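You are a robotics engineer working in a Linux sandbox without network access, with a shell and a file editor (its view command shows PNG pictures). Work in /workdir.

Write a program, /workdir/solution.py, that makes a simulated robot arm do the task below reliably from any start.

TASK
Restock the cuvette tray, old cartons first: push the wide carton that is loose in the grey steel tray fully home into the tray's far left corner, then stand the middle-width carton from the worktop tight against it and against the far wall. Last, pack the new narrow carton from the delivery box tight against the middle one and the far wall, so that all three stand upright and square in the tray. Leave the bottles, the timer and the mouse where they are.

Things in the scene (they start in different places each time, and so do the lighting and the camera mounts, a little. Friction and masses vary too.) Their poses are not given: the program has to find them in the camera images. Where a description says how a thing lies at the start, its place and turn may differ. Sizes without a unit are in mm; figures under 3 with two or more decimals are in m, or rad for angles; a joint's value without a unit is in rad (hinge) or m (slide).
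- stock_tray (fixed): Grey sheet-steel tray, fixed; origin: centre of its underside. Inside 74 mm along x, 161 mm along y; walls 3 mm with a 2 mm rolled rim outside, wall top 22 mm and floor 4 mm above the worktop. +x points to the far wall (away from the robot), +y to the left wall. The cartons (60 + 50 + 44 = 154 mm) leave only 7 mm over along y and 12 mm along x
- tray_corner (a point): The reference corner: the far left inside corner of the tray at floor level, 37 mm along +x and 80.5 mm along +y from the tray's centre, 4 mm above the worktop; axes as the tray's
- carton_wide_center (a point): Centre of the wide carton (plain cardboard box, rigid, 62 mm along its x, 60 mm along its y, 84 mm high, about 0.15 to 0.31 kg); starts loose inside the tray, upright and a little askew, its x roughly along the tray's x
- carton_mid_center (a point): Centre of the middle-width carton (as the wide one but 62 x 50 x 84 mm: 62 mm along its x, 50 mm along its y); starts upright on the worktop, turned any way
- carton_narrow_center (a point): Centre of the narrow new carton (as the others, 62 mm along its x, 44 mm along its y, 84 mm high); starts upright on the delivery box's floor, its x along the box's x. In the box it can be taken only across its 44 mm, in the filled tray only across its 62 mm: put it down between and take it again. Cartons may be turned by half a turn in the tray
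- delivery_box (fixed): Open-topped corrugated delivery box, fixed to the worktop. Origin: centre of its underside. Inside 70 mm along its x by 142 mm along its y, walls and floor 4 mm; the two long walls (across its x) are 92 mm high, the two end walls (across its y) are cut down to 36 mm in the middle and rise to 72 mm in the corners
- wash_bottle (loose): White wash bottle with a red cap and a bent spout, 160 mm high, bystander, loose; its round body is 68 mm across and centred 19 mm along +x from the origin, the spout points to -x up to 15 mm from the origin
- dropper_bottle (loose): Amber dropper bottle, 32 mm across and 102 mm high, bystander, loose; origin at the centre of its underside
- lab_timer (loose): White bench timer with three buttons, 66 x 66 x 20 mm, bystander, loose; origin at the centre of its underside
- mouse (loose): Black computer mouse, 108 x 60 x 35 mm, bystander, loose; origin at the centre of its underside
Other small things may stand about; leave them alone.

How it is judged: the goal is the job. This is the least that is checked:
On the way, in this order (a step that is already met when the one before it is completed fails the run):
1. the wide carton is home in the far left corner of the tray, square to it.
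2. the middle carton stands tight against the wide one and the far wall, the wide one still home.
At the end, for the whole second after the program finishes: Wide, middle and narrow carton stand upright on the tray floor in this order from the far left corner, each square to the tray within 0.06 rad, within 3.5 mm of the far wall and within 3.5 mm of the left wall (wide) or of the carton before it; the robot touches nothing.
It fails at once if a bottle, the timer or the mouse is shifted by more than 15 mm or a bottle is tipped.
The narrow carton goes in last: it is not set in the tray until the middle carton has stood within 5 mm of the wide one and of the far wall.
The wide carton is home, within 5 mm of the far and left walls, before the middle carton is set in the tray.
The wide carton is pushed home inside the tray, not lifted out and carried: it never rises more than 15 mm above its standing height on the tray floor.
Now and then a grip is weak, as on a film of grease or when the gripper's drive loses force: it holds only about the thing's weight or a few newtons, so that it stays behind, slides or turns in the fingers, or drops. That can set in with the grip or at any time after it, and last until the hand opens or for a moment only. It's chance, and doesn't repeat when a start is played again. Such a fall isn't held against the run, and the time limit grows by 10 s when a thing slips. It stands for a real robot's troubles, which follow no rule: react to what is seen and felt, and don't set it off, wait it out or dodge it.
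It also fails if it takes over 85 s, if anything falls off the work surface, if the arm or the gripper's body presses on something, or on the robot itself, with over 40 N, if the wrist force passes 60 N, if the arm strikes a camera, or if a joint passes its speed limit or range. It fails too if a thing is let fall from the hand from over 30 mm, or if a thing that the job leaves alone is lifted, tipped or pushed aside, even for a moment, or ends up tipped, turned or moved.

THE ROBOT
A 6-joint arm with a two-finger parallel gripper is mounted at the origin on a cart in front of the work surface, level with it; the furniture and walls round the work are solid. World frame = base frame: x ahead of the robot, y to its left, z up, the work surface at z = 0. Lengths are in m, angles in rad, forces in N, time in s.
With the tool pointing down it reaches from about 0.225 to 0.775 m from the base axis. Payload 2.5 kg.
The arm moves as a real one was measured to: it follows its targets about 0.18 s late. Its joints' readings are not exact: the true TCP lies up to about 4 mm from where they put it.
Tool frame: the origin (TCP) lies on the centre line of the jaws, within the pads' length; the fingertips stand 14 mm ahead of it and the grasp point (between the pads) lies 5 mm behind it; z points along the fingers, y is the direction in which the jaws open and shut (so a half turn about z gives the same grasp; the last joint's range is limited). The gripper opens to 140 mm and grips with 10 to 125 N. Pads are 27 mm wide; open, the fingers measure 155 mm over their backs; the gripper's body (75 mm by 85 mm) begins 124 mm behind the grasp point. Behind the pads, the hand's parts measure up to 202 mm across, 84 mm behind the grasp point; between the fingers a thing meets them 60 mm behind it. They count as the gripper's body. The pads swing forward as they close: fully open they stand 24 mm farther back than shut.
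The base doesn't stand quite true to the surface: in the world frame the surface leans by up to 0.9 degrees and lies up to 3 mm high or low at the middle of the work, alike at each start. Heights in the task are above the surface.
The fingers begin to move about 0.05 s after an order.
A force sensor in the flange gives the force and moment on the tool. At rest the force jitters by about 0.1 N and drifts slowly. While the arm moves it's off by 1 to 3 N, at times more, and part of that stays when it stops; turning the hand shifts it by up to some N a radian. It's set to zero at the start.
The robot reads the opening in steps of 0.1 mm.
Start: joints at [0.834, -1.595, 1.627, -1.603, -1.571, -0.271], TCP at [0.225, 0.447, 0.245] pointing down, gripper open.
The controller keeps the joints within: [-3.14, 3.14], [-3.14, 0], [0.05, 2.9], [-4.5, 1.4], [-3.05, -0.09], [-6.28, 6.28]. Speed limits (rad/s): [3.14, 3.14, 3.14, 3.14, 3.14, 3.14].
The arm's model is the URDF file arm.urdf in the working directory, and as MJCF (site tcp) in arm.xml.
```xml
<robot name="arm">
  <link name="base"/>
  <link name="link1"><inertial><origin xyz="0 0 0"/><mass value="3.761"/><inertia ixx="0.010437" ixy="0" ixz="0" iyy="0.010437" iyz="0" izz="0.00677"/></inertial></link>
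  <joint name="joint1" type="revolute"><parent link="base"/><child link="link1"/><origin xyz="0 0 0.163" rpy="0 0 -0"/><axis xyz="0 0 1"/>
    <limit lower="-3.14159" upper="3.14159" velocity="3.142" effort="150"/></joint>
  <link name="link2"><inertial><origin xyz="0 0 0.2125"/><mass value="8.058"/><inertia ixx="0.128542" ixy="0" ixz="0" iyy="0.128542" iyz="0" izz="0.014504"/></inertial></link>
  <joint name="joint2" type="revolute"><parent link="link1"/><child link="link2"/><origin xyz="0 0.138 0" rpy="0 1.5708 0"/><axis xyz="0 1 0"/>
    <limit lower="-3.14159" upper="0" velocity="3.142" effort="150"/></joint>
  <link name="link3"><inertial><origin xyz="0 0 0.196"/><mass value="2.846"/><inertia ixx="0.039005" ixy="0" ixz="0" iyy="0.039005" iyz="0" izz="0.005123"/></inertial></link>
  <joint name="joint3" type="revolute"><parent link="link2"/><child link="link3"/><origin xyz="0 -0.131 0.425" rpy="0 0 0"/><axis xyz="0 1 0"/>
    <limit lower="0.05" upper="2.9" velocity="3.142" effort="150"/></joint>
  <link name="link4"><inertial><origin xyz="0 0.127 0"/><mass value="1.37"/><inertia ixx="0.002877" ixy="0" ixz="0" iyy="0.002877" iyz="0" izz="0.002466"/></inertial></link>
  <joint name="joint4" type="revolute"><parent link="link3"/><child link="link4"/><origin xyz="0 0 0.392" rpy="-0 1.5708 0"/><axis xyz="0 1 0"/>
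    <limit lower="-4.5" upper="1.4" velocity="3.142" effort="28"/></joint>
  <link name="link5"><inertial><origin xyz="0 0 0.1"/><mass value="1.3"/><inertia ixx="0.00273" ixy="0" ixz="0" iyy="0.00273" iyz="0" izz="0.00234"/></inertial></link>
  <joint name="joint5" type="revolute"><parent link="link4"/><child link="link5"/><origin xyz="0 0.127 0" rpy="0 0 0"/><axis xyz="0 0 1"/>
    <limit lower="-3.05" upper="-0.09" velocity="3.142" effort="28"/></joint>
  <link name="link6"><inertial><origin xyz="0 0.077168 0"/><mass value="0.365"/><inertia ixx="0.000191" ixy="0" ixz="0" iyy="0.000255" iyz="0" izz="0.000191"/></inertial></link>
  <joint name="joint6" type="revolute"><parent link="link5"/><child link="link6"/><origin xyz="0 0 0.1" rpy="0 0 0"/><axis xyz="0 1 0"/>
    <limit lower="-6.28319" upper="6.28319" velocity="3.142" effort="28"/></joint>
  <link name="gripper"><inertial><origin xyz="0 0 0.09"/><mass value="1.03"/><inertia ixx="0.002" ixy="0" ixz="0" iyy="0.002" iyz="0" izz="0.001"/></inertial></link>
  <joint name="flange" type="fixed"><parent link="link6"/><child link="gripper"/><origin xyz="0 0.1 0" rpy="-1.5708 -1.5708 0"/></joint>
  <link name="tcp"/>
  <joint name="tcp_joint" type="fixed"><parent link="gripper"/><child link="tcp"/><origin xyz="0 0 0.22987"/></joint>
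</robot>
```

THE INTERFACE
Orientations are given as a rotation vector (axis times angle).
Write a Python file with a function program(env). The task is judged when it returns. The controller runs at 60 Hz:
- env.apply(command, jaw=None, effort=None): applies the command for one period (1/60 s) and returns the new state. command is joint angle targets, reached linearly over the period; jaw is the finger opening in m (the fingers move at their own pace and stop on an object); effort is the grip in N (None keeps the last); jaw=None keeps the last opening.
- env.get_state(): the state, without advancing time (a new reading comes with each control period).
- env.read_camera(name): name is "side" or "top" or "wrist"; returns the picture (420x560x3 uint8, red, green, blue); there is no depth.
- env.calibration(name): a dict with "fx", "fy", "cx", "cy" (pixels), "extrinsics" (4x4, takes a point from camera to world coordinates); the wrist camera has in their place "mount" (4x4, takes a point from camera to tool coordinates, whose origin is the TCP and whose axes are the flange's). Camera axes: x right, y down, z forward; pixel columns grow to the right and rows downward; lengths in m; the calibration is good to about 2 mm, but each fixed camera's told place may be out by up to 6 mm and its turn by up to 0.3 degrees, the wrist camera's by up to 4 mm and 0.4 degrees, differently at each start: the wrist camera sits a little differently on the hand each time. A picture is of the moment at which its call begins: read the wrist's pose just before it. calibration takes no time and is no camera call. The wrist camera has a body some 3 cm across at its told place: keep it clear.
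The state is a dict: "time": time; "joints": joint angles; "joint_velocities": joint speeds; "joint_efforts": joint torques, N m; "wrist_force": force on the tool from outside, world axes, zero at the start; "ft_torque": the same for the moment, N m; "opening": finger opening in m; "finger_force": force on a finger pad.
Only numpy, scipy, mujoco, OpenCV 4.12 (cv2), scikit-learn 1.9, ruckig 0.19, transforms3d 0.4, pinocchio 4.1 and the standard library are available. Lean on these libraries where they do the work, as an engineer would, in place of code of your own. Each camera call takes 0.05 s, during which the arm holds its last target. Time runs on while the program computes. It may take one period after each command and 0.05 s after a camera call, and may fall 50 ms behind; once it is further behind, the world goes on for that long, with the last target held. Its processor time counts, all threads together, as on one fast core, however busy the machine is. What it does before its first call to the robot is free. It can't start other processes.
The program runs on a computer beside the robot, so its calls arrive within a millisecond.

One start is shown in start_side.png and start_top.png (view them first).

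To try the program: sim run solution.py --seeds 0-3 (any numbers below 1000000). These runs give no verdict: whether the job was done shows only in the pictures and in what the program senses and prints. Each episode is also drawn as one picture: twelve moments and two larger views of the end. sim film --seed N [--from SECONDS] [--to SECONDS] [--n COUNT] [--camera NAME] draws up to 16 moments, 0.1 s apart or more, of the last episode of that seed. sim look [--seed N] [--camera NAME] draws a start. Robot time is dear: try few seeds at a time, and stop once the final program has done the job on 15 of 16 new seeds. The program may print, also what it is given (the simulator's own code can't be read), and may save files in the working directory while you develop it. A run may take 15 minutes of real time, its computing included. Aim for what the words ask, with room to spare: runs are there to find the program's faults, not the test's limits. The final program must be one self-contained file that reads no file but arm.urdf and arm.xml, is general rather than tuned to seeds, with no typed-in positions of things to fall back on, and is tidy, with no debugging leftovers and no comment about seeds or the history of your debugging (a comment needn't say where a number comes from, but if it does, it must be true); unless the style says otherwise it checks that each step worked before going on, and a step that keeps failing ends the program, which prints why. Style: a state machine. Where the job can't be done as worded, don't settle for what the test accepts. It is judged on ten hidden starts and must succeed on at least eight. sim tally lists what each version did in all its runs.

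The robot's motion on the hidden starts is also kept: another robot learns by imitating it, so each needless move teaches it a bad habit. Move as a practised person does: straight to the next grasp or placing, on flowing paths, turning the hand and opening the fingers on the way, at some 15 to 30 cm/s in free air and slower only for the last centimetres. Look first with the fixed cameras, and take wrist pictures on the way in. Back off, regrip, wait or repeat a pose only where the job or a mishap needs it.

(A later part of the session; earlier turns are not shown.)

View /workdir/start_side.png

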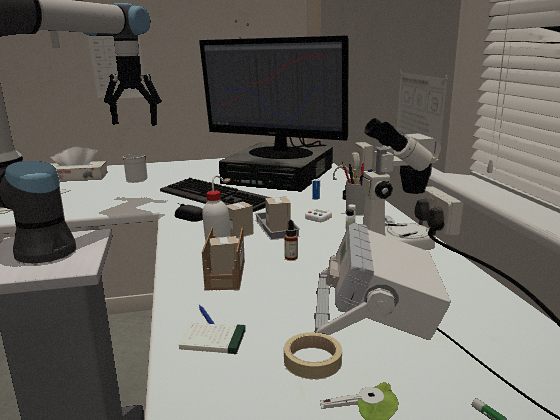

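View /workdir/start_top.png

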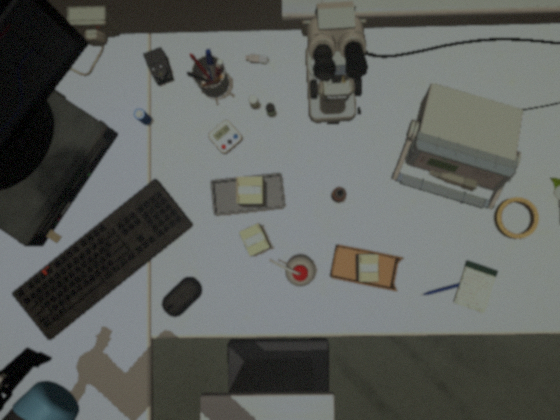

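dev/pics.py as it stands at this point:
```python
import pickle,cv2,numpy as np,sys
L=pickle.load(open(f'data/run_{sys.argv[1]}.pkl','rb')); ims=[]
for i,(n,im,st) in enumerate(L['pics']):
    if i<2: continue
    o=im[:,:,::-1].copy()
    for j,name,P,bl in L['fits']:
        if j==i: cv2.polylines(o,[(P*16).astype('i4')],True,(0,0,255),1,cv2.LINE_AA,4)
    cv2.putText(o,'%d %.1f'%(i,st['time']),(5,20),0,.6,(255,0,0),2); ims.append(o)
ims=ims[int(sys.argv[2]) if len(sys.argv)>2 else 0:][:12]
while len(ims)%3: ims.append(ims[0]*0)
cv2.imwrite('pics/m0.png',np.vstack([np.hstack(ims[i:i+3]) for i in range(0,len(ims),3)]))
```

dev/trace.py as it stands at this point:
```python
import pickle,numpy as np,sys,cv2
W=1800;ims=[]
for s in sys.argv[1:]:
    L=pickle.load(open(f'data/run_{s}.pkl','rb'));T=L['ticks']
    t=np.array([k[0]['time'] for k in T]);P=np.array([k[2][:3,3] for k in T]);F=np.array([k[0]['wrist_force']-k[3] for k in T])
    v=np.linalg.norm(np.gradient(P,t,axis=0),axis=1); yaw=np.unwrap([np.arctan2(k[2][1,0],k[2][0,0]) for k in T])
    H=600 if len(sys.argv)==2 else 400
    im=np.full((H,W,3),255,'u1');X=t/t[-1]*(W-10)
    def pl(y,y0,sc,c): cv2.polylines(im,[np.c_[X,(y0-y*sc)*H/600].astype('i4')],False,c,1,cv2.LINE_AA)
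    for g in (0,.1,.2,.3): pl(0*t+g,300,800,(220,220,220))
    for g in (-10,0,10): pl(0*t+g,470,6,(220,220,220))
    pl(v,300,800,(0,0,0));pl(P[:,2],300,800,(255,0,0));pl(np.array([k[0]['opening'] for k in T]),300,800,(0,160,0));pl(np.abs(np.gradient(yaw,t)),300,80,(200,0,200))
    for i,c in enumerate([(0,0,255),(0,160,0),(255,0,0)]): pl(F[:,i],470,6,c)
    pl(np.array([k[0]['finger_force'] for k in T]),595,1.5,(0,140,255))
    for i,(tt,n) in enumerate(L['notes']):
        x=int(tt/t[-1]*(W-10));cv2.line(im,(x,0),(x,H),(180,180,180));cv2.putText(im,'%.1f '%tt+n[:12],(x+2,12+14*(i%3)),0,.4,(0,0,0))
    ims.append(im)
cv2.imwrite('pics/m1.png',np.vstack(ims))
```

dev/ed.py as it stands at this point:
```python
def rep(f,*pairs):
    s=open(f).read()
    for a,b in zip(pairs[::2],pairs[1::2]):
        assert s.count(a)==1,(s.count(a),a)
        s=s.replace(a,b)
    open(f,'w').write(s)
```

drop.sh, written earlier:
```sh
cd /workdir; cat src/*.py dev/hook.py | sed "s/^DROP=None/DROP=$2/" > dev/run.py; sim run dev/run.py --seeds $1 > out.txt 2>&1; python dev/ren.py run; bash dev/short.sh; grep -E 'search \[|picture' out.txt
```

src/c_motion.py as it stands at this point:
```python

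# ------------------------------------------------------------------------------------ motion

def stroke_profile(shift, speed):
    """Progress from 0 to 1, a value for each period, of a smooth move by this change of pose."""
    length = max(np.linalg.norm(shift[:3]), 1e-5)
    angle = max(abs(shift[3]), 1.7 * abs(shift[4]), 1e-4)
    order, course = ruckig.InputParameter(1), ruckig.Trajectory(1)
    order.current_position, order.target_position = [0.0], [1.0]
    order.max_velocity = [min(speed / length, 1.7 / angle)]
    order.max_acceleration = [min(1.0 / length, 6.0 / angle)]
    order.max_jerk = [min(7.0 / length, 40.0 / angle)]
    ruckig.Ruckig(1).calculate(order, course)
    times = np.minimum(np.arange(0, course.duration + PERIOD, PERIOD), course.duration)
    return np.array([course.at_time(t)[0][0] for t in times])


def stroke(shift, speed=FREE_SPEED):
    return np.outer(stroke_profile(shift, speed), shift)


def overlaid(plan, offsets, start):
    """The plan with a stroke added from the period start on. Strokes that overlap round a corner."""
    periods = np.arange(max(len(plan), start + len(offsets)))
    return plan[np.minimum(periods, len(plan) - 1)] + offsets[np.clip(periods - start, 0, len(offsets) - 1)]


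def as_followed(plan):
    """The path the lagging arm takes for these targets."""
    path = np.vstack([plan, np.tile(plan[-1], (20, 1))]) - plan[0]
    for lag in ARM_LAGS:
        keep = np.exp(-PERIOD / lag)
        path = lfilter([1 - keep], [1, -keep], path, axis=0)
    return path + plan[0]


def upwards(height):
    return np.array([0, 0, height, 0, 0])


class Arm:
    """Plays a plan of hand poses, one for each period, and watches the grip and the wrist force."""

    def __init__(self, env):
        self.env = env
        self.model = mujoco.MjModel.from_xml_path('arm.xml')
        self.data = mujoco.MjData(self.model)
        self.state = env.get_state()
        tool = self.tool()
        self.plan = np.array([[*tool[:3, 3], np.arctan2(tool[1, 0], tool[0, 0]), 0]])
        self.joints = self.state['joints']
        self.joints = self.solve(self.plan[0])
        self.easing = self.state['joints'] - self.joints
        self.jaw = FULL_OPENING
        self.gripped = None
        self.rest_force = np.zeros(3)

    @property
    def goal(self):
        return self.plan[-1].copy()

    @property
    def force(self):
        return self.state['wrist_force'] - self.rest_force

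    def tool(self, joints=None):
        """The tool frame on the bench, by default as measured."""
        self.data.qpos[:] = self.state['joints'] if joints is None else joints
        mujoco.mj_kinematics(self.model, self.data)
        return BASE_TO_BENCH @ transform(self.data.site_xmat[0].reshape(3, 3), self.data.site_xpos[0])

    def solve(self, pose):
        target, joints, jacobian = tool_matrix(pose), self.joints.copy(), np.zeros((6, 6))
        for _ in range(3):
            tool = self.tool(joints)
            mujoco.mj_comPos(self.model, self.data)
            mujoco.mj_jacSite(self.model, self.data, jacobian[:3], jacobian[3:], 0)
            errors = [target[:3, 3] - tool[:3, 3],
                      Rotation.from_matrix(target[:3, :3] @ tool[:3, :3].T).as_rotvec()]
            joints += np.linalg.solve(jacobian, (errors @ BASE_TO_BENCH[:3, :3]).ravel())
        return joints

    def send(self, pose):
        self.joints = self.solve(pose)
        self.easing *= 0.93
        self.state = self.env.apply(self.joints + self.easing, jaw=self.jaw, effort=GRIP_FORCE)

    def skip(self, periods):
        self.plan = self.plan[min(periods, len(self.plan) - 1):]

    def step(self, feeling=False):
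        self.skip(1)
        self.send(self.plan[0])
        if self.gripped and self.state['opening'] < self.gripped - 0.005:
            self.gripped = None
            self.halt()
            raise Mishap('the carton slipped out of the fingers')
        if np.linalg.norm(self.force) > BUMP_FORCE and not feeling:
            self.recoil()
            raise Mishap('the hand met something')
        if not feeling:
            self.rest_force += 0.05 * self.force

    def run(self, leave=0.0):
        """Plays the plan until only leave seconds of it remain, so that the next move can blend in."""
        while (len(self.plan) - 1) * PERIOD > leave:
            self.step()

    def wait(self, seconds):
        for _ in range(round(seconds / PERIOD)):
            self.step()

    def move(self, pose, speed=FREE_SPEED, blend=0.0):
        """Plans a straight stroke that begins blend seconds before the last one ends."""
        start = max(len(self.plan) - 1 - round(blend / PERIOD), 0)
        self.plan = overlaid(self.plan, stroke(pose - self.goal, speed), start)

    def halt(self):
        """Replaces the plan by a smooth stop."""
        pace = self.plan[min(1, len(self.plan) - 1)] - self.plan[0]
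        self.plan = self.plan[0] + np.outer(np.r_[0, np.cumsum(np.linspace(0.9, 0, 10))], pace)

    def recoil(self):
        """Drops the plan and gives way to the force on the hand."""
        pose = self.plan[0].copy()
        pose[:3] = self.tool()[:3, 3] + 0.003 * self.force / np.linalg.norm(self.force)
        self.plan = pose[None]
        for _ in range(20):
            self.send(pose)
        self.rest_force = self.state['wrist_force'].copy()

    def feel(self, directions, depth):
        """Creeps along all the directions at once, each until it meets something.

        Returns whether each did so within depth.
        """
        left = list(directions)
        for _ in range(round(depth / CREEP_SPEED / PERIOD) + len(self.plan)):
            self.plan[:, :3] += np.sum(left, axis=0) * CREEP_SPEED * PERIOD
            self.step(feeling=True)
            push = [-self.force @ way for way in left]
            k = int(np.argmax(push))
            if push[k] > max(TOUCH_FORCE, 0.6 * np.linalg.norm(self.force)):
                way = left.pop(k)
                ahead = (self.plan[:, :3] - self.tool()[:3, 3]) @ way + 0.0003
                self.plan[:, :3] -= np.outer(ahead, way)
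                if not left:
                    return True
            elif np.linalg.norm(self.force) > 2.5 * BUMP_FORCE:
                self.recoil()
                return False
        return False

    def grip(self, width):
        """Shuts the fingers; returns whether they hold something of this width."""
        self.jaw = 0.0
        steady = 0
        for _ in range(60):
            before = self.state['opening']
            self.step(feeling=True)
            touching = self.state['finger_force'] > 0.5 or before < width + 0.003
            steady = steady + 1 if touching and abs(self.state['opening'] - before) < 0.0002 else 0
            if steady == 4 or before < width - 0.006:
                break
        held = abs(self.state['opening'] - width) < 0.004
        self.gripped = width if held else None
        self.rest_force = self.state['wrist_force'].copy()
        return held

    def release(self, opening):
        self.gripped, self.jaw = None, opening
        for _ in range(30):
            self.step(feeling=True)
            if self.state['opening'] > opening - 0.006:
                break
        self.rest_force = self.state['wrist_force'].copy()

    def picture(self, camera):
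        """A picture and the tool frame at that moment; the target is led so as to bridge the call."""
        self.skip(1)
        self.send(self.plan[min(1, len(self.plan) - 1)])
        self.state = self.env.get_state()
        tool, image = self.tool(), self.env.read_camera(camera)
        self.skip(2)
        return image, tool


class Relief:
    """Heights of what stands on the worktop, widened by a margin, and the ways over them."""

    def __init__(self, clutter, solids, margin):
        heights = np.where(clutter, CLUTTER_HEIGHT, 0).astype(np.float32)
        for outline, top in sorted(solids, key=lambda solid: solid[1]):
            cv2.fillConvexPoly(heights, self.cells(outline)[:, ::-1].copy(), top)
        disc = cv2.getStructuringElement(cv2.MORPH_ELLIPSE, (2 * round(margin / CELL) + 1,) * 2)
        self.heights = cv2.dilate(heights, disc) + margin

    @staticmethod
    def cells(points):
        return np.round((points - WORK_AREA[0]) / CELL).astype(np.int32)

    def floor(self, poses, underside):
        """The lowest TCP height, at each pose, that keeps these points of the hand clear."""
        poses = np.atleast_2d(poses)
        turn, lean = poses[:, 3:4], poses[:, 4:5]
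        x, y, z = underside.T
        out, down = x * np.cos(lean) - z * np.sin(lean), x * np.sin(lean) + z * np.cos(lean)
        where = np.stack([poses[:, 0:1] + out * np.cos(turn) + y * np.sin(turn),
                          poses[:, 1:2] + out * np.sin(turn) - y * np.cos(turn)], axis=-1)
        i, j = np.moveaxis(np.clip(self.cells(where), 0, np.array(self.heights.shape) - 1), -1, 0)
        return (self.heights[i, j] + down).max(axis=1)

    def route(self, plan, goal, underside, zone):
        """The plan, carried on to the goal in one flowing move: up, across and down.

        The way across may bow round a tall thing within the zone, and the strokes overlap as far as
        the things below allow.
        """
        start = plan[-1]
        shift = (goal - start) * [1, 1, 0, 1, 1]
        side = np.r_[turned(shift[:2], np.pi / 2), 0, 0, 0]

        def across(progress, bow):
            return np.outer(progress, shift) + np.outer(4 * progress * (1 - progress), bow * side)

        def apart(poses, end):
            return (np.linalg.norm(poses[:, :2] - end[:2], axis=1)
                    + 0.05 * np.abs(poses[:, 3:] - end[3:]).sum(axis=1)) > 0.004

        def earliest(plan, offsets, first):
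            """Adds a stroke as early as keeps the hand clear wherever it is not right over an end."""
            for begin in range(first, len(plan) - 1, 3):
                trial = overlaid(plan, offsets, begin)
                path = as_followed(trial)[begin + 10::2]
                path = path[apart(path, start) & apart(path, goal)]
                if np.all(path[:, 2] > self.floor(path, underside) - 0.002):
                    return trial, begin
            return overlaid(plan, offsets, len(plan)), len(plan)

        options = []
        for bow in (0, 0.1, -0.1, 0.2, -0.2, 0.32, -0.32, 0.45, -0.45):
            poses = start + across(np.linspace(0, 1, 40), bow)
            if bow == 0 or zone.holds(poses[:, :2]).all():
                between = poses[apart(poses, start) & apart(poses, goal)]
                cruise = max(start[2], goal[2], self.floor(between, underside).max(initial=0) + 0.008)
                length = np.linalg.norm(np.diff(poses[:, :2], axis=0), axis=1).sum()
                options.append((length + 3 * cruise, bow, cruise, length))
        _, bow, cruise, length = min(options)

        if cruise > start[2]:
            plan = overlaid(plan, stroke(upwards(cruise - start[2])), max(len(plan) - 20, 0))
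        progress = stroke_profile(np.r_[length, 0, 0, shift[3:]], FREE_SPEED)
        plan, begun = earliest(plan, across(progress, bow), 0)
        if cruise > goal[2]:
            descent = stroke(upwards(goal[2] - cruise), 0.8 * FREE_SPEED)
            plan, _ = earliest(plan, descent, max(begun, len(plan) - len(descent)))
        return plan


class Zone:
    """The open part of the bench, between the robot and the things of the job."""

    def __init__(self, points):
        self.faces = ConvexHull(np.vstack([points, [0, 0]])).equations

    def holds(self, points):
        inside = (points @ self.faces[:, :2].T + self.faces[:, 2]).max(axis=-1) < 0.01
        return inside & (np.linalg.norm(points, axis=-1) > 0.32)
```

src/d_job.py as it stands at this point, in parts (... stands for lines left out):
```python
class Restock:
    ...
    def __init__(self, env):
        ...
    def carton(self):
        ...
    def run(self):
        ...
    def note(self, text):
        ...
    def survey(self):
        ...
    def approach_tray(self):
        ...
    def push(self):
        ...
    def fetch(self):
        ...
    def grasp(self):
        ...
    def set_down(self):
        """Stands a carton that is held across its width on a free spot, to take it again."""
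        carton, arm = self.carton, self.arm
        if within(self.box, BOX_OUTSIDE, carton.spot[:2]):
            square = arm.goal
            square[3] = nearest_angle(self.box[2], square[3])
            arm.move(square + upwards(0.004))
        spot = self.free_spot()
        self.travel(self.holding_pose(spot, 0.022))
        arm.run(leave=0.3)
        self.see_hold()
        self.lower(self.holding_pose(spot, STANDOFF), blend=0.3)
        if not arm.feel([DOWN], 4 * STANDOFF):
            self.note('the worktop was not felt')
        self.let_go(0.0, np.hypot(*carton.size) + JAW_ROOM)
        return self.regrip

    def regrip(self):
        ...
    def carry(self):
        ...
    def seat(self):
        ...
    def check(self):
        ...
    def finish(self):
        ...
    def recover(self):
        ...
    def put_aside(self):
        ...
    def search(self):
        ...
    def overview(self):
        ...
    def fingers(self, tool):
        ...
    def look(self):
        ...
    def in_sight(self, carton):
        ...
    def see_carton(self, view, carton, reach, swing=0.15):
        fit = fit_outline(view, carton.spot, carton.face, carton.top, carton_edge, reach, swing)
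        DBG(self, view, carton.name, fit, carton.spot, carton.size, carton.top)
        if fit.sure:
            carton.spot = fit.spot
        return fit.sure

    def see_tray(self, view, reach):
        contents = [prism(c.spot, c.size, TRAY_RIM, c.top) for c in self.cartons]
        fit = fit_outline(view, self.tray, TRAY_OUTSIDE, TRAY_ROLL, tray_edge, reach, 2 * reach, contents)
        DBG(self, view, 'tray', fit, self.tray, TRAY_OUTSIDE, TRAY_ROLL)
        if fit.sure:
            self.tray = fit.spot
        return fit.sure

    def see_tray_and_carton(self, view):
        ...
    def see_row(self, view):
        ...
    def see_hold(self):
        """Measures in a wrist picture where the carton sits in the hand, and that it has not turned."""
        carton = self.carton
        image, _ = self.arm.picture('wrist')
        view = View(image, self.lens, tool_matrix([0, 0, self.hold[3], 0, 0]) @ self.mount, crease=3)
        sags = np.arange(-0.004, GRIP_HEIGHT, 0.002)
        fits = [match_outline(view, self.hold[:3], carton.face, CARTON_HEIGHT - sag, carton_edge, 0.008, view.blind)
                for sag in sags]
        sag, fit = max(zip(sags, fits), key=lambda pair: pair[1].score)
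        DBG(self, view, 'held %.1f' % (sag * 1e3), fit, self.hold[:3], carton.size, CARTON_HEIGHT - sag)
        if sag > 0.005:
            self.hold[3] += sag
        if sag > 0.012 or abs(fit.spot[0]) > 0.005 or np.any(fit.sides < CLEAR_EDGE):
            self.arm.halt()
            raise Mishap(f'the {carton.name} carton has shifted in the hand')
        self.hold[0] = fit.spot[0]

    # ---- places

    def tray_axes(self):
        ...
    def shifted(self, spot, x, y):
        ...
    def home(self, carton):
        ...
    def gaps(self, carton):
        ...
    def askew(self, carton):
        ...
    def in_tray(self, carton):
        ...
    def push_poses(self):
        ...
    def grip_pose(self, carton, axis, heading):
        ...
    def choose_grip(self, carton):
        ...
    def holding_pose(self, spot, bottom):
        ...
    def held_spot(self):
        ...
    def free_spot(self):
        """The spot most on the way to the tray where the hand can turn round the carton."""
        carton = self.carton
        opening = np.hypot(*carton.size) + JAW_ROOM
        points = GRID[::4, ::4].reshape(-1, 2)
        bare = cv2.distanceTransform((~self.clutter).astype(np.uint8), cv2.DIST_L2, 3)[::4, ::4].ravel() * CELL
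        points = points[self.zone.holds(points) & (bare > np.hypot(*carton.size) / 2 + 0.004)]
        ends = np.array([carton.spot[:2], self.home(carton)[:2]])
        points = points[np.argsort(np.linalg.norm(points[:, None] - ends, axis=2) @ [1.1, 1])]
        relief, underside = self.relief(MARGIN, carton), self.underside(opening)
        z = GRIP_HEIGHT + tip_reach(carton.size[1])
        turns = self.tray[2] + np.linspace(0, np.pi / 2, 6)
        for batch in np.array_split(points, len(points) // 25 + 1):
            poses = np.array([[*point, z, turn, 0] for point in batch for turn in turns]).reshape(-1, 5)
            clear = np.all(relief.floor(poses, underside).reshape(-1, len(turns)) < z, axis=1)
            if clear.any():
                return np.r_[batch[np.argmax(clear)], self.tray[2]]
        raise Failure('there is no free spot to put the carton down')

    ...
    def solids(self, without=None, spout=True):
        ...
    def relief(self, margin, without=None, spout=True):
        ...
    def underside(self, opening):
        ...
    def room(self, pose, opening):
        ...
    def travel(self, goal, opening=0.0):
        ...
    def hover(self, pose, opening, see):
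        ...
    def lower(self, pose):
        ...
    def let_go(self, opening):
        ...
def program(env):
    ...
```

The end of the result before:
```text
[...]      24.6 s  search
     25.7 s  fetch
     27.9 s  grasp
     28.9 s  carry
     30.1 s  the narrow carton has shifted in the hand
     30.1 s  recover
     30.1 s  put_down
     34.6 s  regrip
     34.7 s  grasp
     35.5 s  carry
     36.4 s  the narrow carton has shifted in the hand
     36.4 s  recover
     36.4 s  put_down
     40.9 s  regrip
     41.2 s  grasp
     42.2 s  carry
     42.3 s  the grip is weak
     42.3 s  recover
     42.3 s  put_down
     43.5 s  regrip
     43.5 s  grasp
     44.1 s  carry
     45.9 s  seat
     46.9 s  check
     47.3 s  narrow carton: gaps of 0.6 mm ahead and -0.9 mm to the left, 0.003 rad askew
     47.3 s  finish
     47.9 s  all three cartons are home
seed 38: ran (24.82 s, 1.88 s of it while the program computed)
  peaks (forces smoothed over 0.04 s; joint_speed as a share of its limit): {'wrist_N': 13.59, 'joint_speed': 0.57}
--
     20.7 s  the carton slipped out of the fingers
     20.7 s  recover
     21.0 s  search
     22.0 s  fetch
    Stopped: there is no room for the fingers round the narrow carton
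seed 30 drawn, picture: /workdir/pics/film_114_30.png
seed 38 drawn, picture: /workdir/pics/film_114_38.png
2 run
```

```bash
cd /workdir && sed -n '/seed 30: /,/seed 38: /p' out.txt; python dev/pics.py 38 7; cp pics/m0.png pics/a.png; python dev/pics.py 30; python dev/trace.py 30
```

View /workdir/pics/m0.png

View /workdir/pics/m1.png

View /workdir/pics/a.png

```text
seed 30: ran (49.23 s, 1.88 s of it while the program computed)
  peaks (forces smoothed over 0.04 s; joint_speed as a share of its limit): {'wrist_N': 21.04, 'joint_speed': 0.54}
  printed:
    KEY 840d85
      0.0 s  survey
      0.0 s  approach_tray
            fit wide [ 5.   2.2 -0.7] [2.2 1.6 2.7 2.5] 1.49
            fit tray [4.4 1.9 0. ] [2.1 1.5 1.3 1.8] 1.22
      3.0 s  push
      4.2 s  check
            fit wide [-1.  -9.4 -0.9] [2.4 1.5 2.6 1.9] 1.35
            fit tray [-1.2 -0.2 -0.6] [2.3 nan 2.5 1.9] 1.29
            fit wide [0.5 0.3 0.3] [2.5 1.9 2.7 2.6] 1.55
            fit tray [-0.5  0.7 -0.1] [2.2 nan 1.8 1.9] 1.27
      5.3 s  wide carton: gaps of 0.0 mm ahead and 9.5 mm to the left, 0.010 rad askew
      5.3 s  fetch
            fit wide [-0.6  0.6  0.2] [1.9 2.6 2.6 2.5] 1.54
      6.7 s  grasp
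      7.8 s  seat
      9.3 s  check
            fit wide [ 0.1 -3.8 -0.2] [2.5 1.7 1.9 2.4] 1.46
            fit tray [-2.  -0.7 -0.4] [2.2 nan 2.3 nan] 1.06
      9.8 s  wide carton: gaps of 0.5 mm ahead and 1.3 mm to the left, 0.004 rad askew
      9.8 s  fetch
            fit middle [-2.9  2.4 -0.9] [1.7 1.6 1.9 2.6] 1.38
     11.1 s  grasp
     12.1 s  carry
            fit held 2.0 [-0.2 -0.3  0. ] [2.7 2.8 1.8 2.3] 1.55
     14.3 s  seat
     15.2 s  check
            fit middle [ 0.3 -1.1 -0.1] [2.2 1.8 2.2 nan] 1.21
            fit tray [-1.3 -0.3 -0.2] [nan 1.8 2.3 2. ] 1.14
            fit wide [ 0.2  1.3 -0.4] [2.7 1.7 1.5 2. ] 1.4
     15.6 s  middle carton: gaps of 0.4 mm ahead and 0.2 mm to the left, 0.001 rad askew
     15.6 s  fetch
            fit narrow [-2.2  1.9 -0.4] [1.9 2.9 2.7 2.5] 1.57
     17.3 s  grasp
     18.4 s  set_down
            fit held 2.0 [-0.2 -0.3  0. ] [2.4 2.4 2.3 2.8] 1.58
     21.2 s  regrip
            fit narrow [0.8 0.3 1.5] [1.8 2.2 2.3 1.8] 1.42
     22.4 s  grasp
     23.1 s  carry
            fit held 0.0 [ 0.2 -0.   0. ] [2.8 3.1 1.6 2.3] 1.55
     24.1 s  the carton slipped out of the fingers
     24.1 s  recover
     24.6 s  search
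            fit search [0.062 0.044 0.084] 0.01 [-5.3 24.8 85.5] [nan 1.9 2.4 0.9] 1.16
            fit search [0.062 0.044 0.084] 0.16 [ 5.5 33.7 -4.7] [1.1 3.  nan 1.5] 1.15
            fit search [0.062 0.044 0.084] 0.11 [-164.3  -85.6   29.1] [2.4 0.7 2.2 0.5] 0.69
            fit search [0.084 0.062 0.044] 0.14 [13.6 17.9 -7.9] [0.9 2.4 nan 1.3] 1.08
            fit search [0.084 0.044 0.062] -0.01 [-4.  32.6 84.9] [nan 1.9 2.5 1. ] 1.03
     25.7 s  fetch
            fit narrow [-0.5 -2.8 -1.4] [0.7 2.3 1.1 0.8] 1.07
     27.9 s  grasp
     28.9 s  carry
            fit held -4.0 [ 2.2 -0.2  0. ] [2.7 1.1 0.2 1.6] 1.1
     30.1 s  the narrow carton has shifted in the hand
     30.1 s  recover
     30.1 s  put_down
            fit held -4.0 [ 8.5 -0.1  0. ] [2.9 1.1 0.2 1.7] 1.11
     34.6 s  regrip
            fit narrow [ 0.3 -9.2 -1.2] [1.7 0.2 0.5 0.9] 0.87
     34.7 s  grasp
     35.5 s  carry
            fit held 42.0 [-6.1  0.3  0. ] [3.1 1.5 0.5 1.2] 1.2
     36.4 s  the narrow carton has shifted in the hand
     36.4 s  recover
     36.4 s  put_down
            fit held 4.0 [-3.5  0.2  0. ] [2.9 1.7 0.6 2.4] 1.32
     40.9 s  regrip
            fit narrow [-11.3  -6.5  -6.7] [0.9 0.8 0.7 1.4] 0.96
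     41.2 s  grasp
     42.2 s  carry
     42.3 s  the grip is weak
     42.3 s  recover
     42.3 s  put_down
            fit held 0.0 [-0.6 -0.   0. ] [2.6 3.2 1.9 2.3] 1.56
     43.5 s  regrip
            fit narrow [ 0.2 -0.1  0.4] [1.7 1.8 1.9 2.4] 1.29
     43.5 s  grasp
     44.1 s  carry
            fit held 0.0 [ 0.1 -0.   0. ] [2.6 3.1 1.8 2.3] 1.56
     45.9 s  seat
     46.9 s  check
            fit narrow [ 0.4 -0.4 -0.2] [2.1 1.8 1.3 nan] 1.09
            fit tray [-0.8  0.6 -0.8] [nan  2. nan nan] 0.92
            fit wide [0.6 1.2 0.5] [2.4 1.7 0.6 1.5] 1.21
            fit middle [ 0.2  1.3 -0.2] [3.2 1.7 0.9 0.7] 1.22
     47.3 s  narrow carton: gaps of 0.6 mm ahead and -0.9 mm to the left, 0.003 rad askew
     47.3 s  finish
     47.9 s  all three cartons are home
seed 38: ran (24.82 s, 1.88 s of it while the program computed)
```

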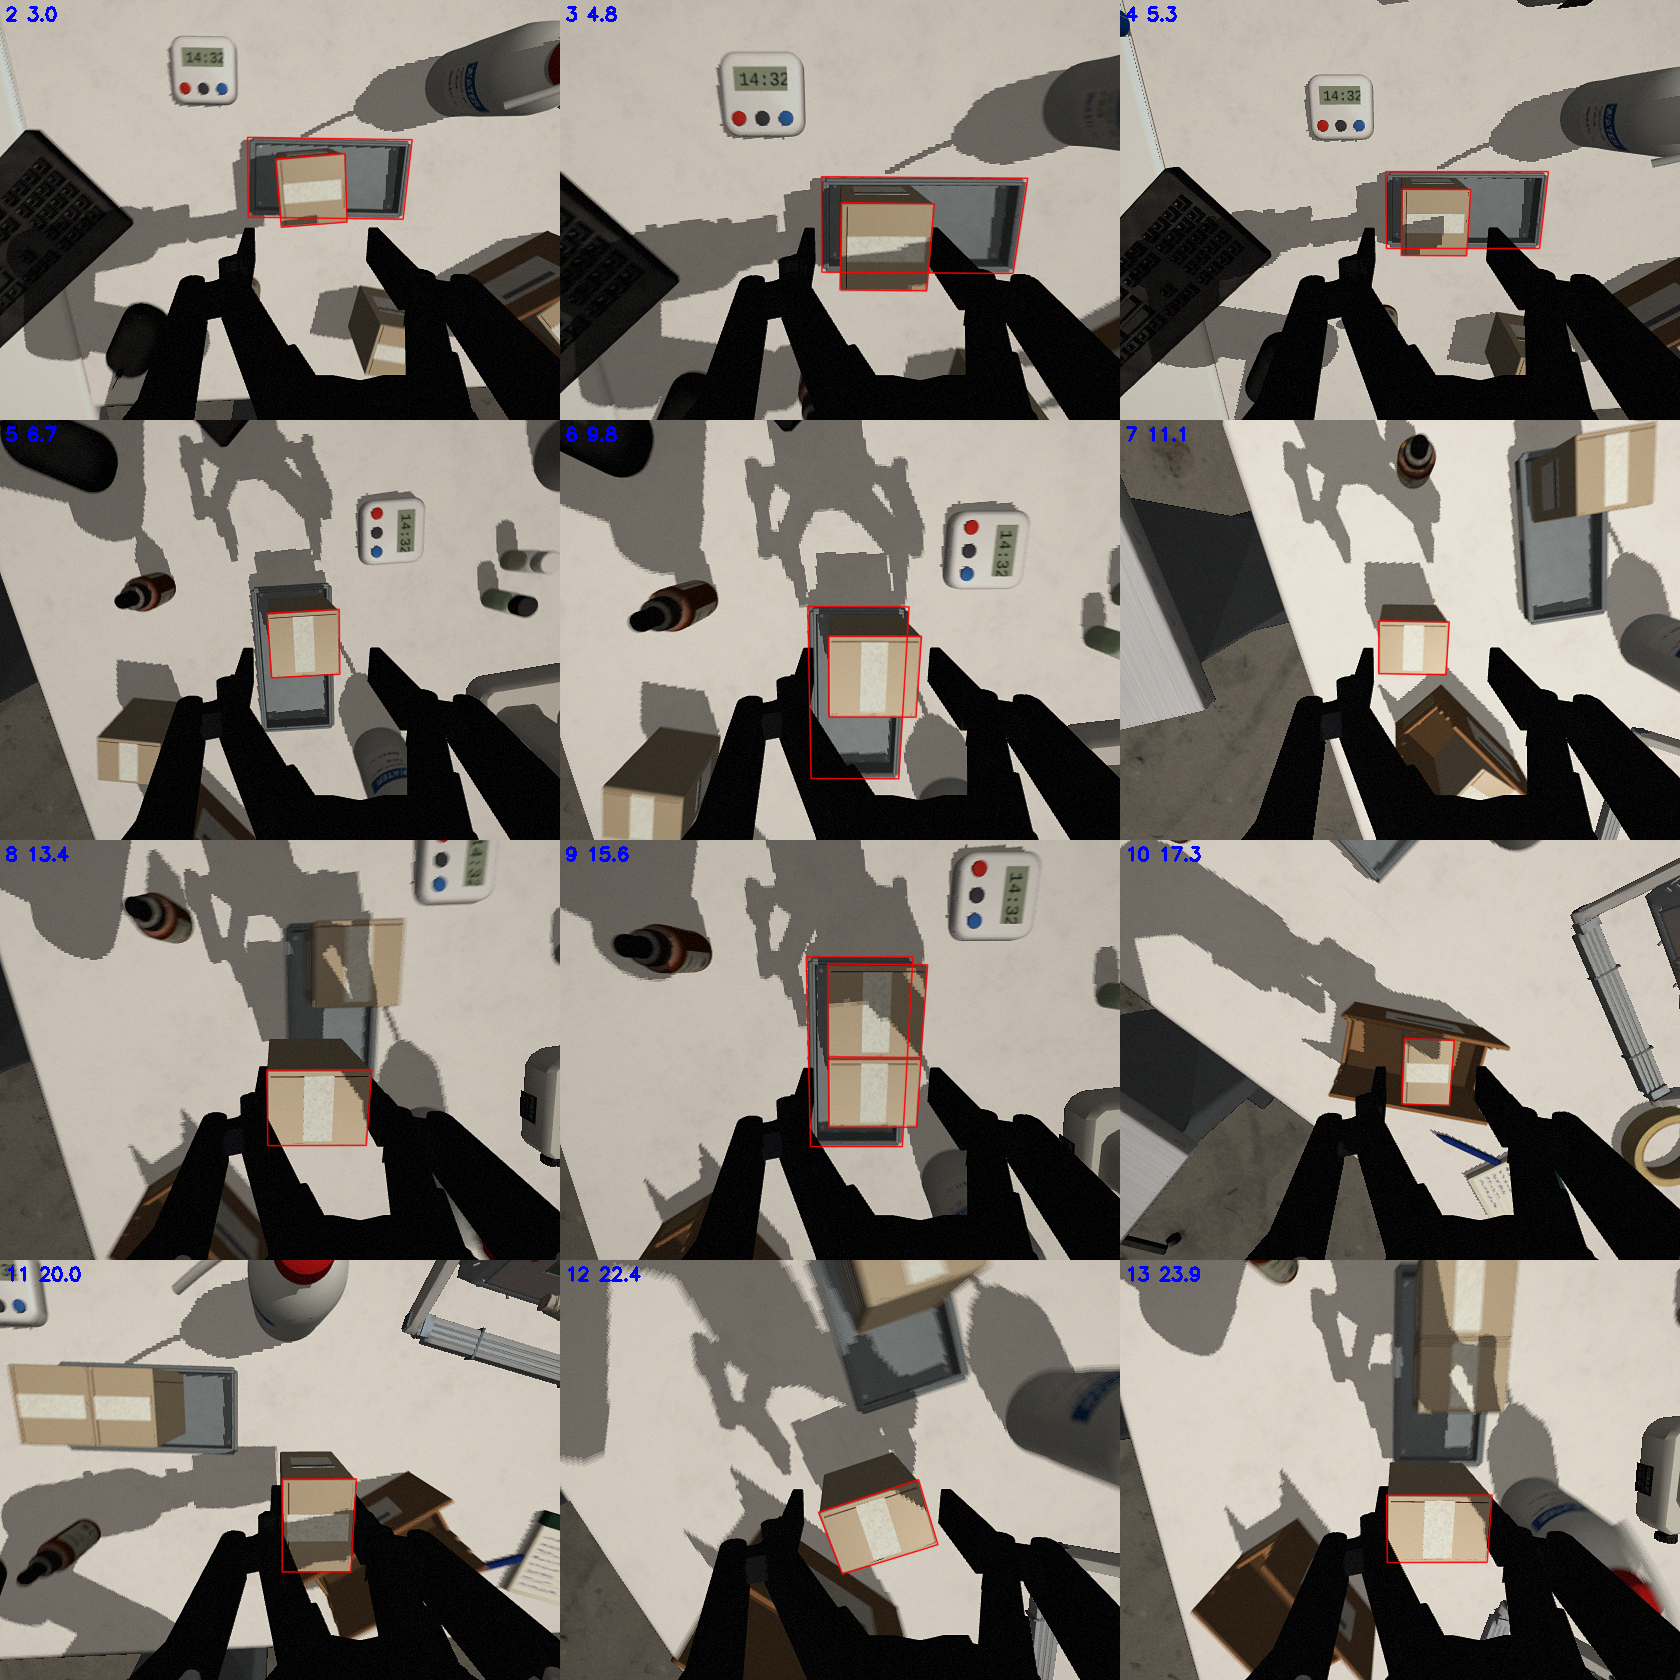

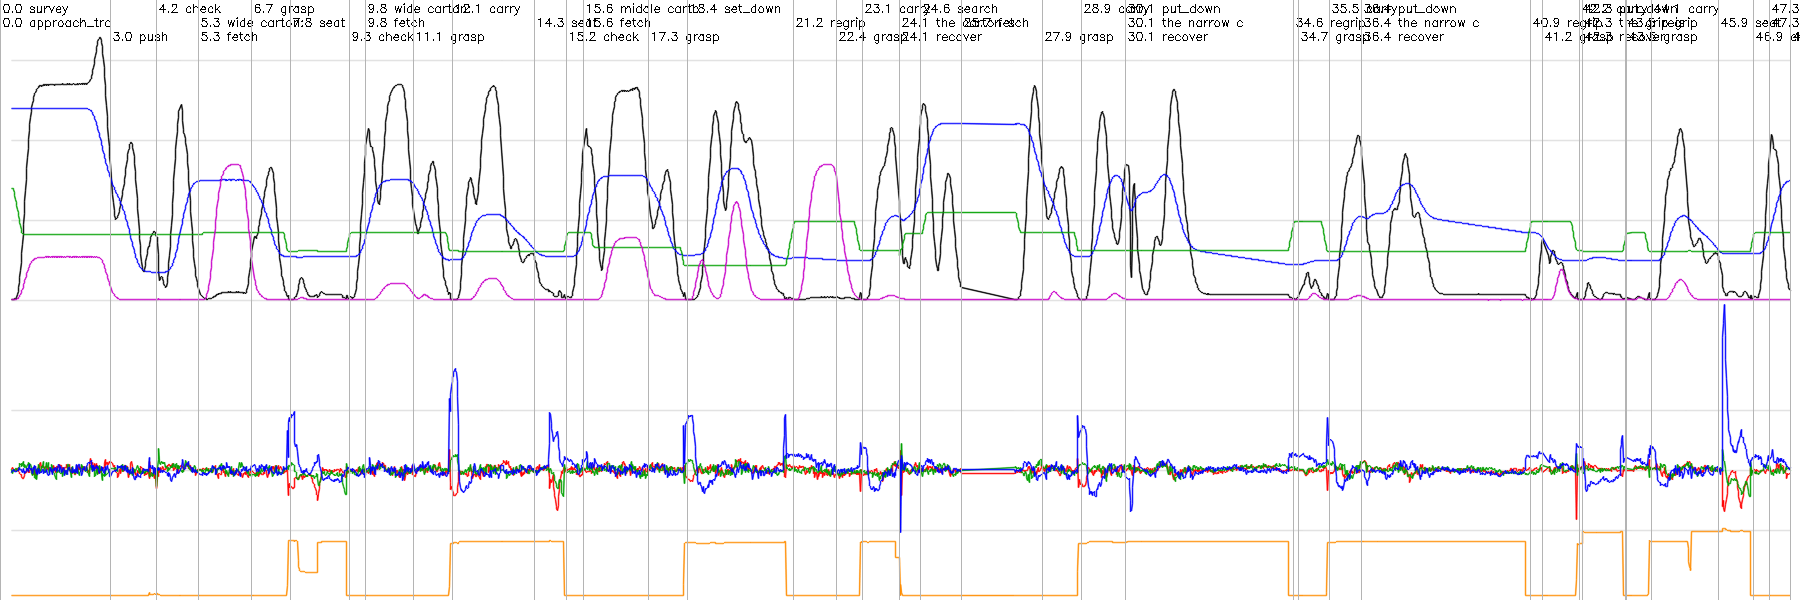

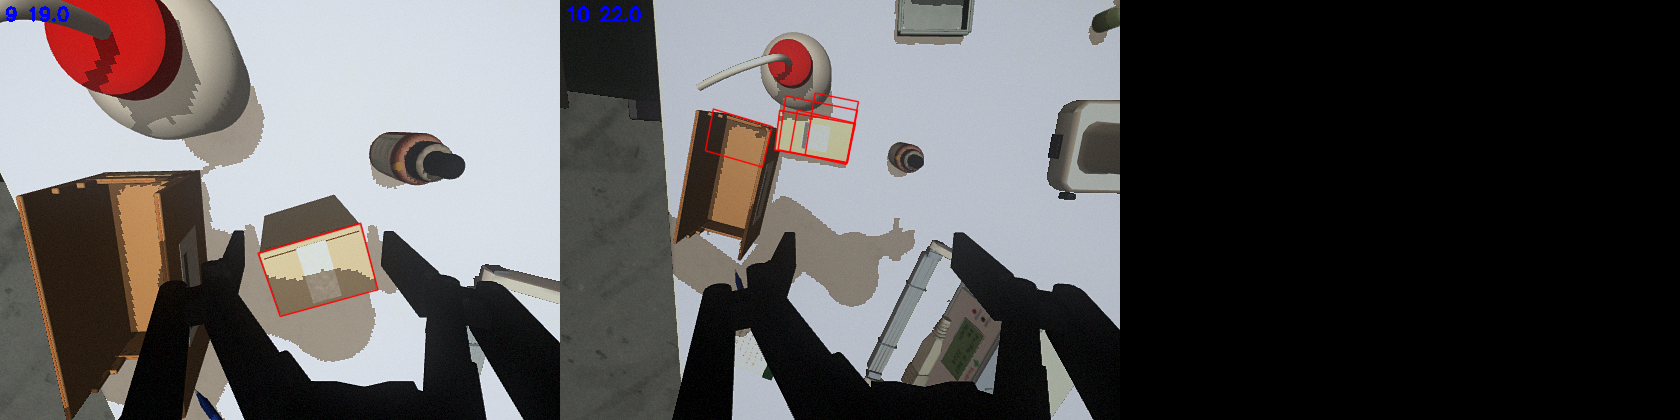

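```bash
cd /workdir && python dev/pics.py 30 12
```

View /workdir/pics/m0.png

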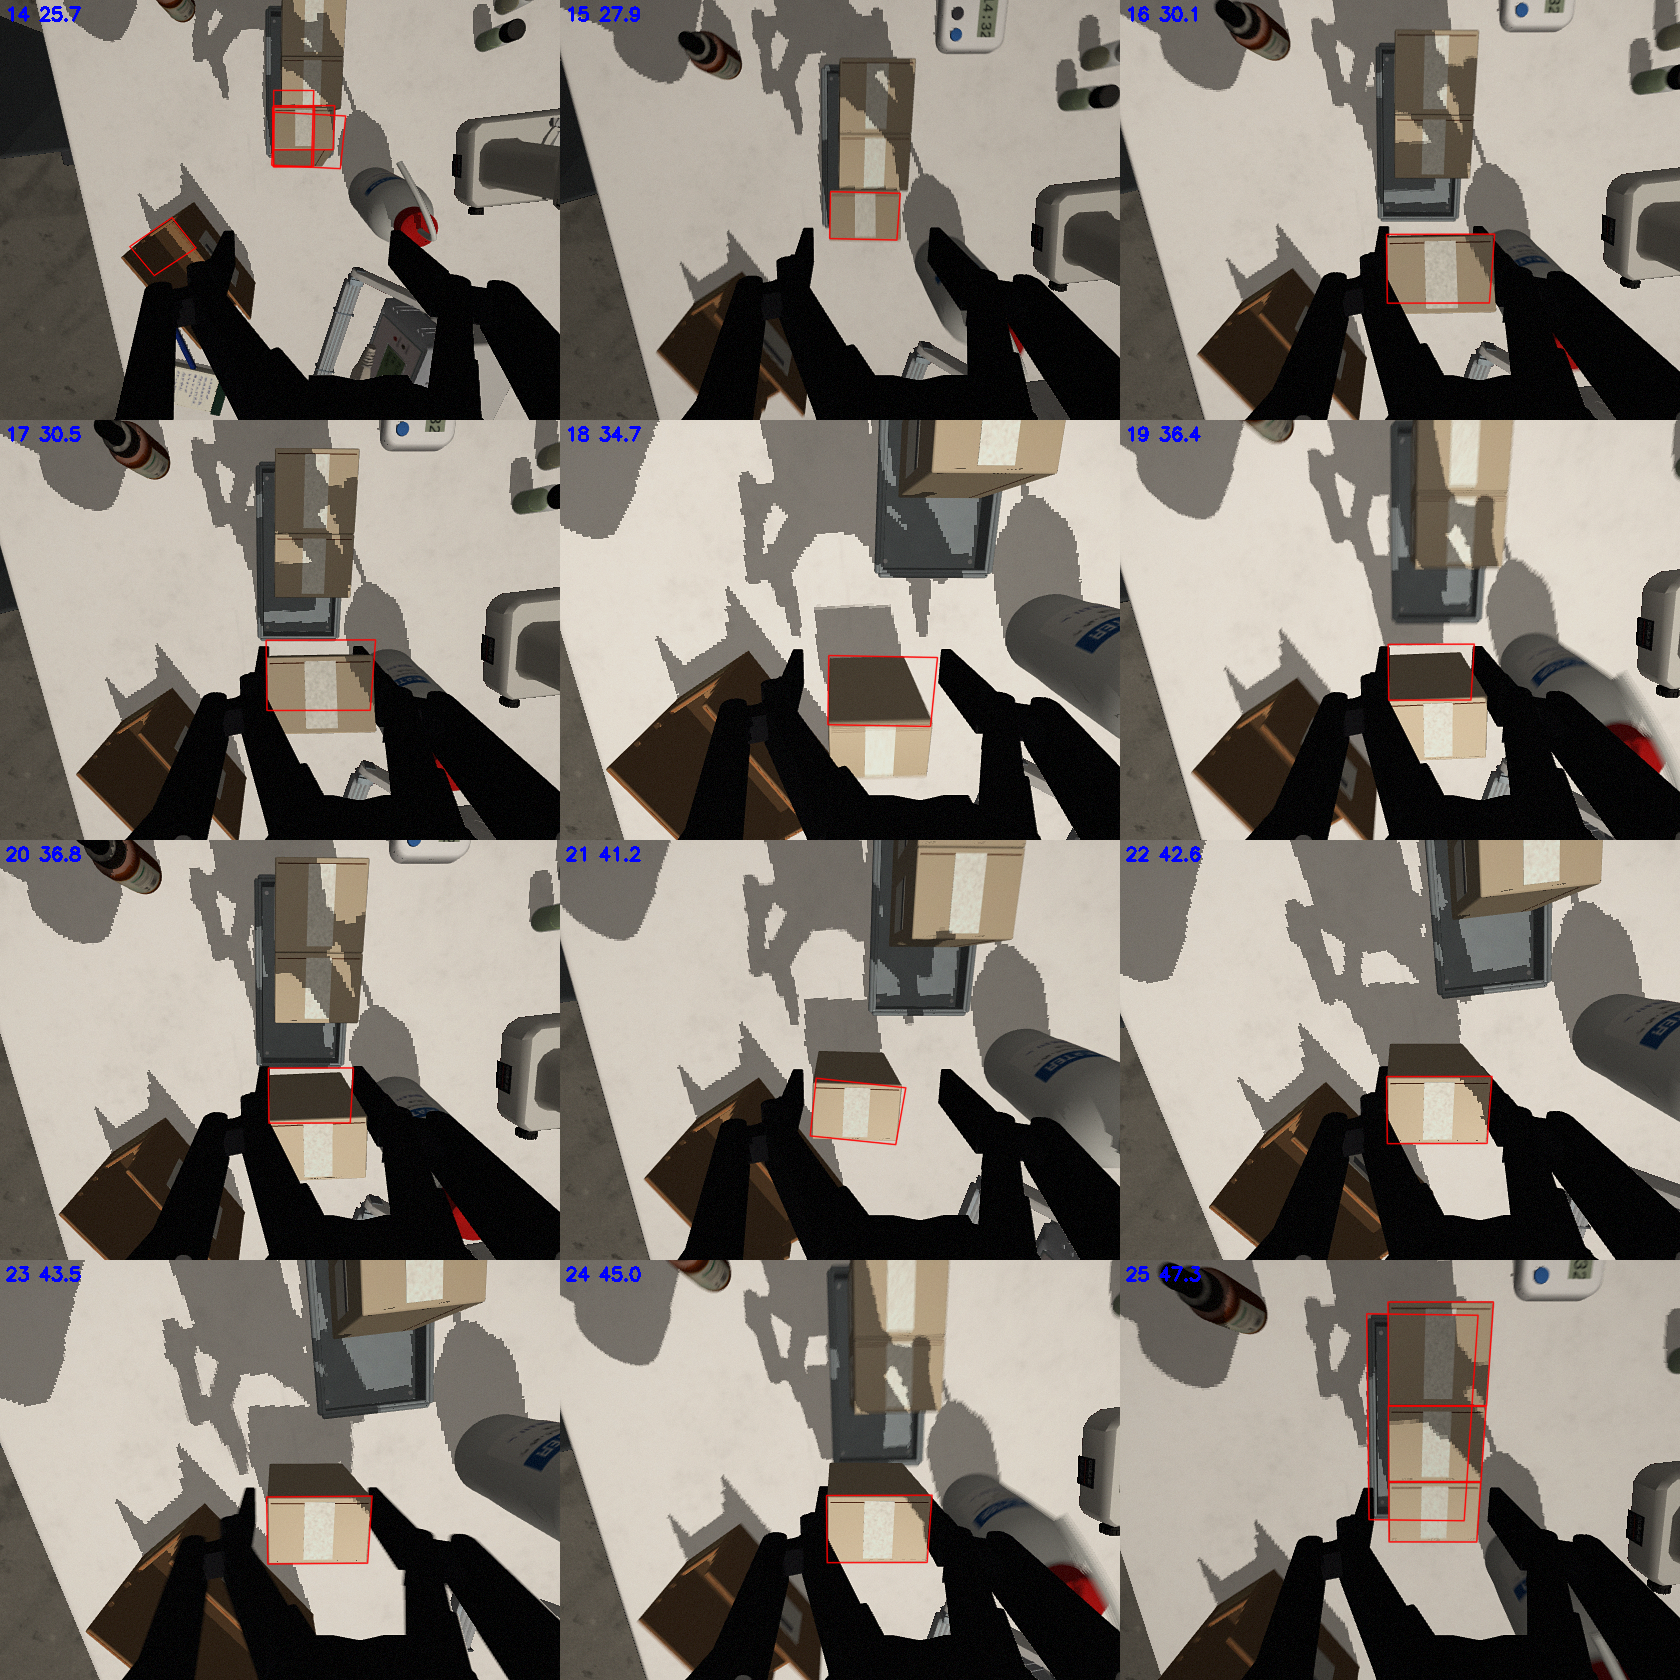

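```bash
cd /workdir && python - <<'EOF'
import sys; sys.path.insert(0,'dev')
from ed import rep
rep('src/c_motion.py',
"""    def feel(self, directions, depth):
        \"\"\"Creeps along all the directions at once, each until it meets something.

        Returns whether each did so within depth.
        \"\"\"
        left = list(directions)
        for _ in range(round(depth / CREEP_SPEED / PERIOD) + len(self.plan)):
            self.plan[:, :3] += np.sum(left, axis=0) * CREEP_SPEED * PERIOD
            self.step(feeling=True)
            push = [-self.force @ way for way in left]
            k = int(np.argmax(push))
            if push[k] > max(TOUCH_FORCE, 0.6 * np.linalg.norm(self.force)):
""",
"""    def feel(self, directions, depth, speed=CREEP_SPEED):
        \"\"\"Creeps along all the directions at once, each until it meets something.

        While the arm is still catching up with its plan, only a firm touch counts.
        Returns whether each direction met something within depth.
        \"\"\"
        left = list(directions)
        for _ in range(round(depth / speed / PERIOD) + len(self.plan)):
            self.plan[:, :3] += np.sum(left, axis=0) * speed * PERIOD
            self.step(feeling=True)
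            push = [-self.force @ way for way in left]
            k = int(np.argmax(push))
            arrived = (self.goal[:3] - self.tool()[:3, 3]) @ left[k] < 0.004
            if push[k] > max(TOUCH_FORCE * (1 if arrived else 2.5), 0.6 * np.linalg.norm(self.force)):
""")
rep('src/d_job.py',
"""        standoff = STANDOFF if self.measure_hold() else 5 * STANDOFF
""",
"""        level = self.measure_hold()
        standoff = STANDOFF if level else 8 * STANDOFF
""",
"""            self.travel(self.holding_pose(spot, 0.022))
            self.lower(self.holding_pose(spot, standoff), 0.2)
        arm.feel([DOWN], standoff + 2 * STANDOFF)
        self.let_go(base, opening)
        return self.regrip
""",
"""            self.travel(self.holding_pose(spot, standoff + 0.02))
            self.lower(self.holding_pose(spot, standoff), 0.2)
        arm.feel([DOWN], standoff + 4 * STANDOFF, CREEP_SPEED if level else 2 * CREEP_SPEED)
        self.let_go(base, opening)
        return self.regrip if level else self.recover
""",
"""        self.hold[0] = fit.spot[0]
        if sag > 0.005:
            self.hold[3] += sag - 0.002
        return fit.clear.min() == 2 and abs(fit.spot[0]) < 0.006
""",
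"""        level = fit.clear.min() == 2 and abs(fit.spot[0]) < 0.006
        if level:
            self.hold[0] = fit.spot[0]
            self.hold[3] += sag - 0.002 if sag > 0.005 else 0
        return level
""",
"""        if fit.sure:
            carton.spot = fit.spot
        return fit.sure
""",
"""        seen = fit.sure and (carton.in_tray or fit.clear.sum() >= 3)
        if seen:
            carton.spot = fit.spot
        return seen
""",
"""        ends = np.array([carton.spot[:2], self.home(carton)[:2]])
        points = points[np.argsort(np.linalg.norm(points[:, None] - ends, axis=2) @ [1.1, 1])]
""",
"""        ends = np.array([carton.spot[:2], self.home(carton)[:2]])
        costs = np.linalg.norm(points[:, None] - ends, axis=2) @ [1.1, 1]
        for bottle, radius in ((self.wash, WASH_RADIUS), (self.dropper, DROPPER_RADIUS)):
            passing = np.linalg.norm(np.linspace(points, ends[1], 12) - bottle[:2], axis=2).min(axis=0)
            costs += 0.1 * (passing < radius + CARTON_LENGTH / 2 + MARGIN)
        points = points[np.argsort(costs)]
""",
"""The bare spot most on the way to the tray that has room for the hand to turn, or to lean.\"\"\"""",
"""A bare spot on the way to the tray, past the bottles, with room for the hand to turn or lean.\"\"\"""")
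EOF
cat dev/slip.py | head -30
bash dev/drop.sh 30,38 "('carry',1,0.85,.3)" | grep -v 'search \['; grep -v 'fit ' out.txt | grep -A30 slipped
```

```text
import pickle,numpy as np,sys
np.set_printoptions(precision=1,suppress=True,linewidth=200)
for s in sys.argv[1:]:
    L=pickle.load(open(f'data/run_{s}.pkl','rb'))
    for t,n in L['notes']:
        if 'slipped' in n or 'weak' in n or 'shifted' in n or 'met' in n:
            print(s,round(t,2),n)
            for st,p,T,rf,j in L['ticks'][::4]:
                if t-.9<st['time']<t+.25: print('  ',round(st['time'],2),T[:3,3]*1e3,round(st['opening']*1e3,1),round(st['finger_force'],1),st['wrist_force']-rf)
seed 30: ran (40.1 s, 3.42 s of it while the program computed)
 {'wrist_N': 17.11, 'joint_speed': 0.67}
      5.4 s  wide carton: gaps of 0.2 mm ahead and -0.2 mm to the left, 0.019 rad askew
     11.4 s  middle carton: gaps of 0.1 mm ahead and 0.6 mm to the left, 0.004 rad askew
     19.9 s  the carton slipped out of the fingers
     19.9 s  recover
     20.4 s  search
     26.0 s  the narrow carton has shifted in the hand
     26.0 s  recover
     26.0 s  put_down
     29.9 s  recover
     30.6 s  search
     38.2 s  narrow carton: gaps of 0.2 mm ahead and -0.7 mm to the left, 0.007 rad askew
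     38.7 s  all three cartons are home
seed 38: ran (33.46 s, 1.97 s of it while the program computed)
 {'wrist_N': 13.54, 'joint_speed': 0.57}
      6.2 s  wide carton: gaps of 0.2 mm ahead and -0.3 mm to the left, 0.004 rad askew
      8.6 s  the grip is weak
      8.6 s  recover
      8.6 s  put_down
     12.5 s  the carton slipped out of the fingers
     12.5 s  recover
     13.1 s  search
     20.3 s  middle carton: gaps of 0.6 mm ahead and -0.4 mm to the left, 0.006 rad askew
     31.6 s  narrow carton: gaps of 0.7 mm ahead and -0.1 mm to the left, 0.004 rad askew
     32.1 s  all three cartons are home
2 run
seed 30 drawn, picture: /workdir/pics/film_116_30.png
seed 38 drawn, picture: /workdir/pics/film_116_38.png
     19.9 s  the carton slipped out of the fingers
     19.9 s  recover
     20.4 s  search
     21.5 s  fetch
     23.7 s  grasp
     24.8 s  carry
     26.0 s  the narrow carton has shifted in the hand
     26.0 s  recover
     26.0 s  put_down
     29.9 s  recover
     30.6 s  search
     31.6 s  fetch
     33.9 s  grasp
     35.0 s  carry
     36.9 s  seat
     37.7 s  check
     38.2 s  narrow carton: gaps of 0.2 mm ahead and -0.7 mm to the left, 0.007 rad askew
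     38.2 s  finish
     38.7 s  all three cartons are home
seed 38: ran (33.46 s, 1.97 s of it while the program computed)
  peaks (forces smoothed over 0.04 s; joint_speed as a share of its limit): {'wrist_N': 13.54, 'joint_speed': 0.57}
  printed:
    KEY 9f4ae1
      0.0 s  survey
      0.0 s  approach_tray
      3.1 s  push
      5.7 s  check
      6.2 s  wide carton: gaps of 0.2 mm ahead and -0.3 mm to the left, 0.004 rad askew
      6.2 s  fetch
      7.2 s  grasp
      8.2 s  carry
--
     12.5 s  the carton slipped out of the fingers
     12.5 s  recover
     13.1 s  search
     13.9 s  fetch
     16.2 s  grasp
     17.3 s  carry
     19.1 s  seat
     19.9 s  check
     20.3 s  middle carton: gaps of 0.6 mm ahead and -0.4 mm to the left, 0.006 rad askew
     20.3 s  fetch
     22.4 s  grasp
     23.4 s  set_down
     26.8 s  regrip
     27.9 s  grasp
     28.6 s  carry
     30.3 s  seat
     31.1 s  check
     31.6 s  narrow carton: gaps of 0.7 mm ahead and -0.1 mm to the left, 0.004 rad askew
     31.6 s  finish
     32.1 s  all three cartons are home
seed 30 drawn, picture: /workdir/pics/film_116_30.png
seed 38 drawn, picture: /workdir/pics/film_116_38.png
2 run
```

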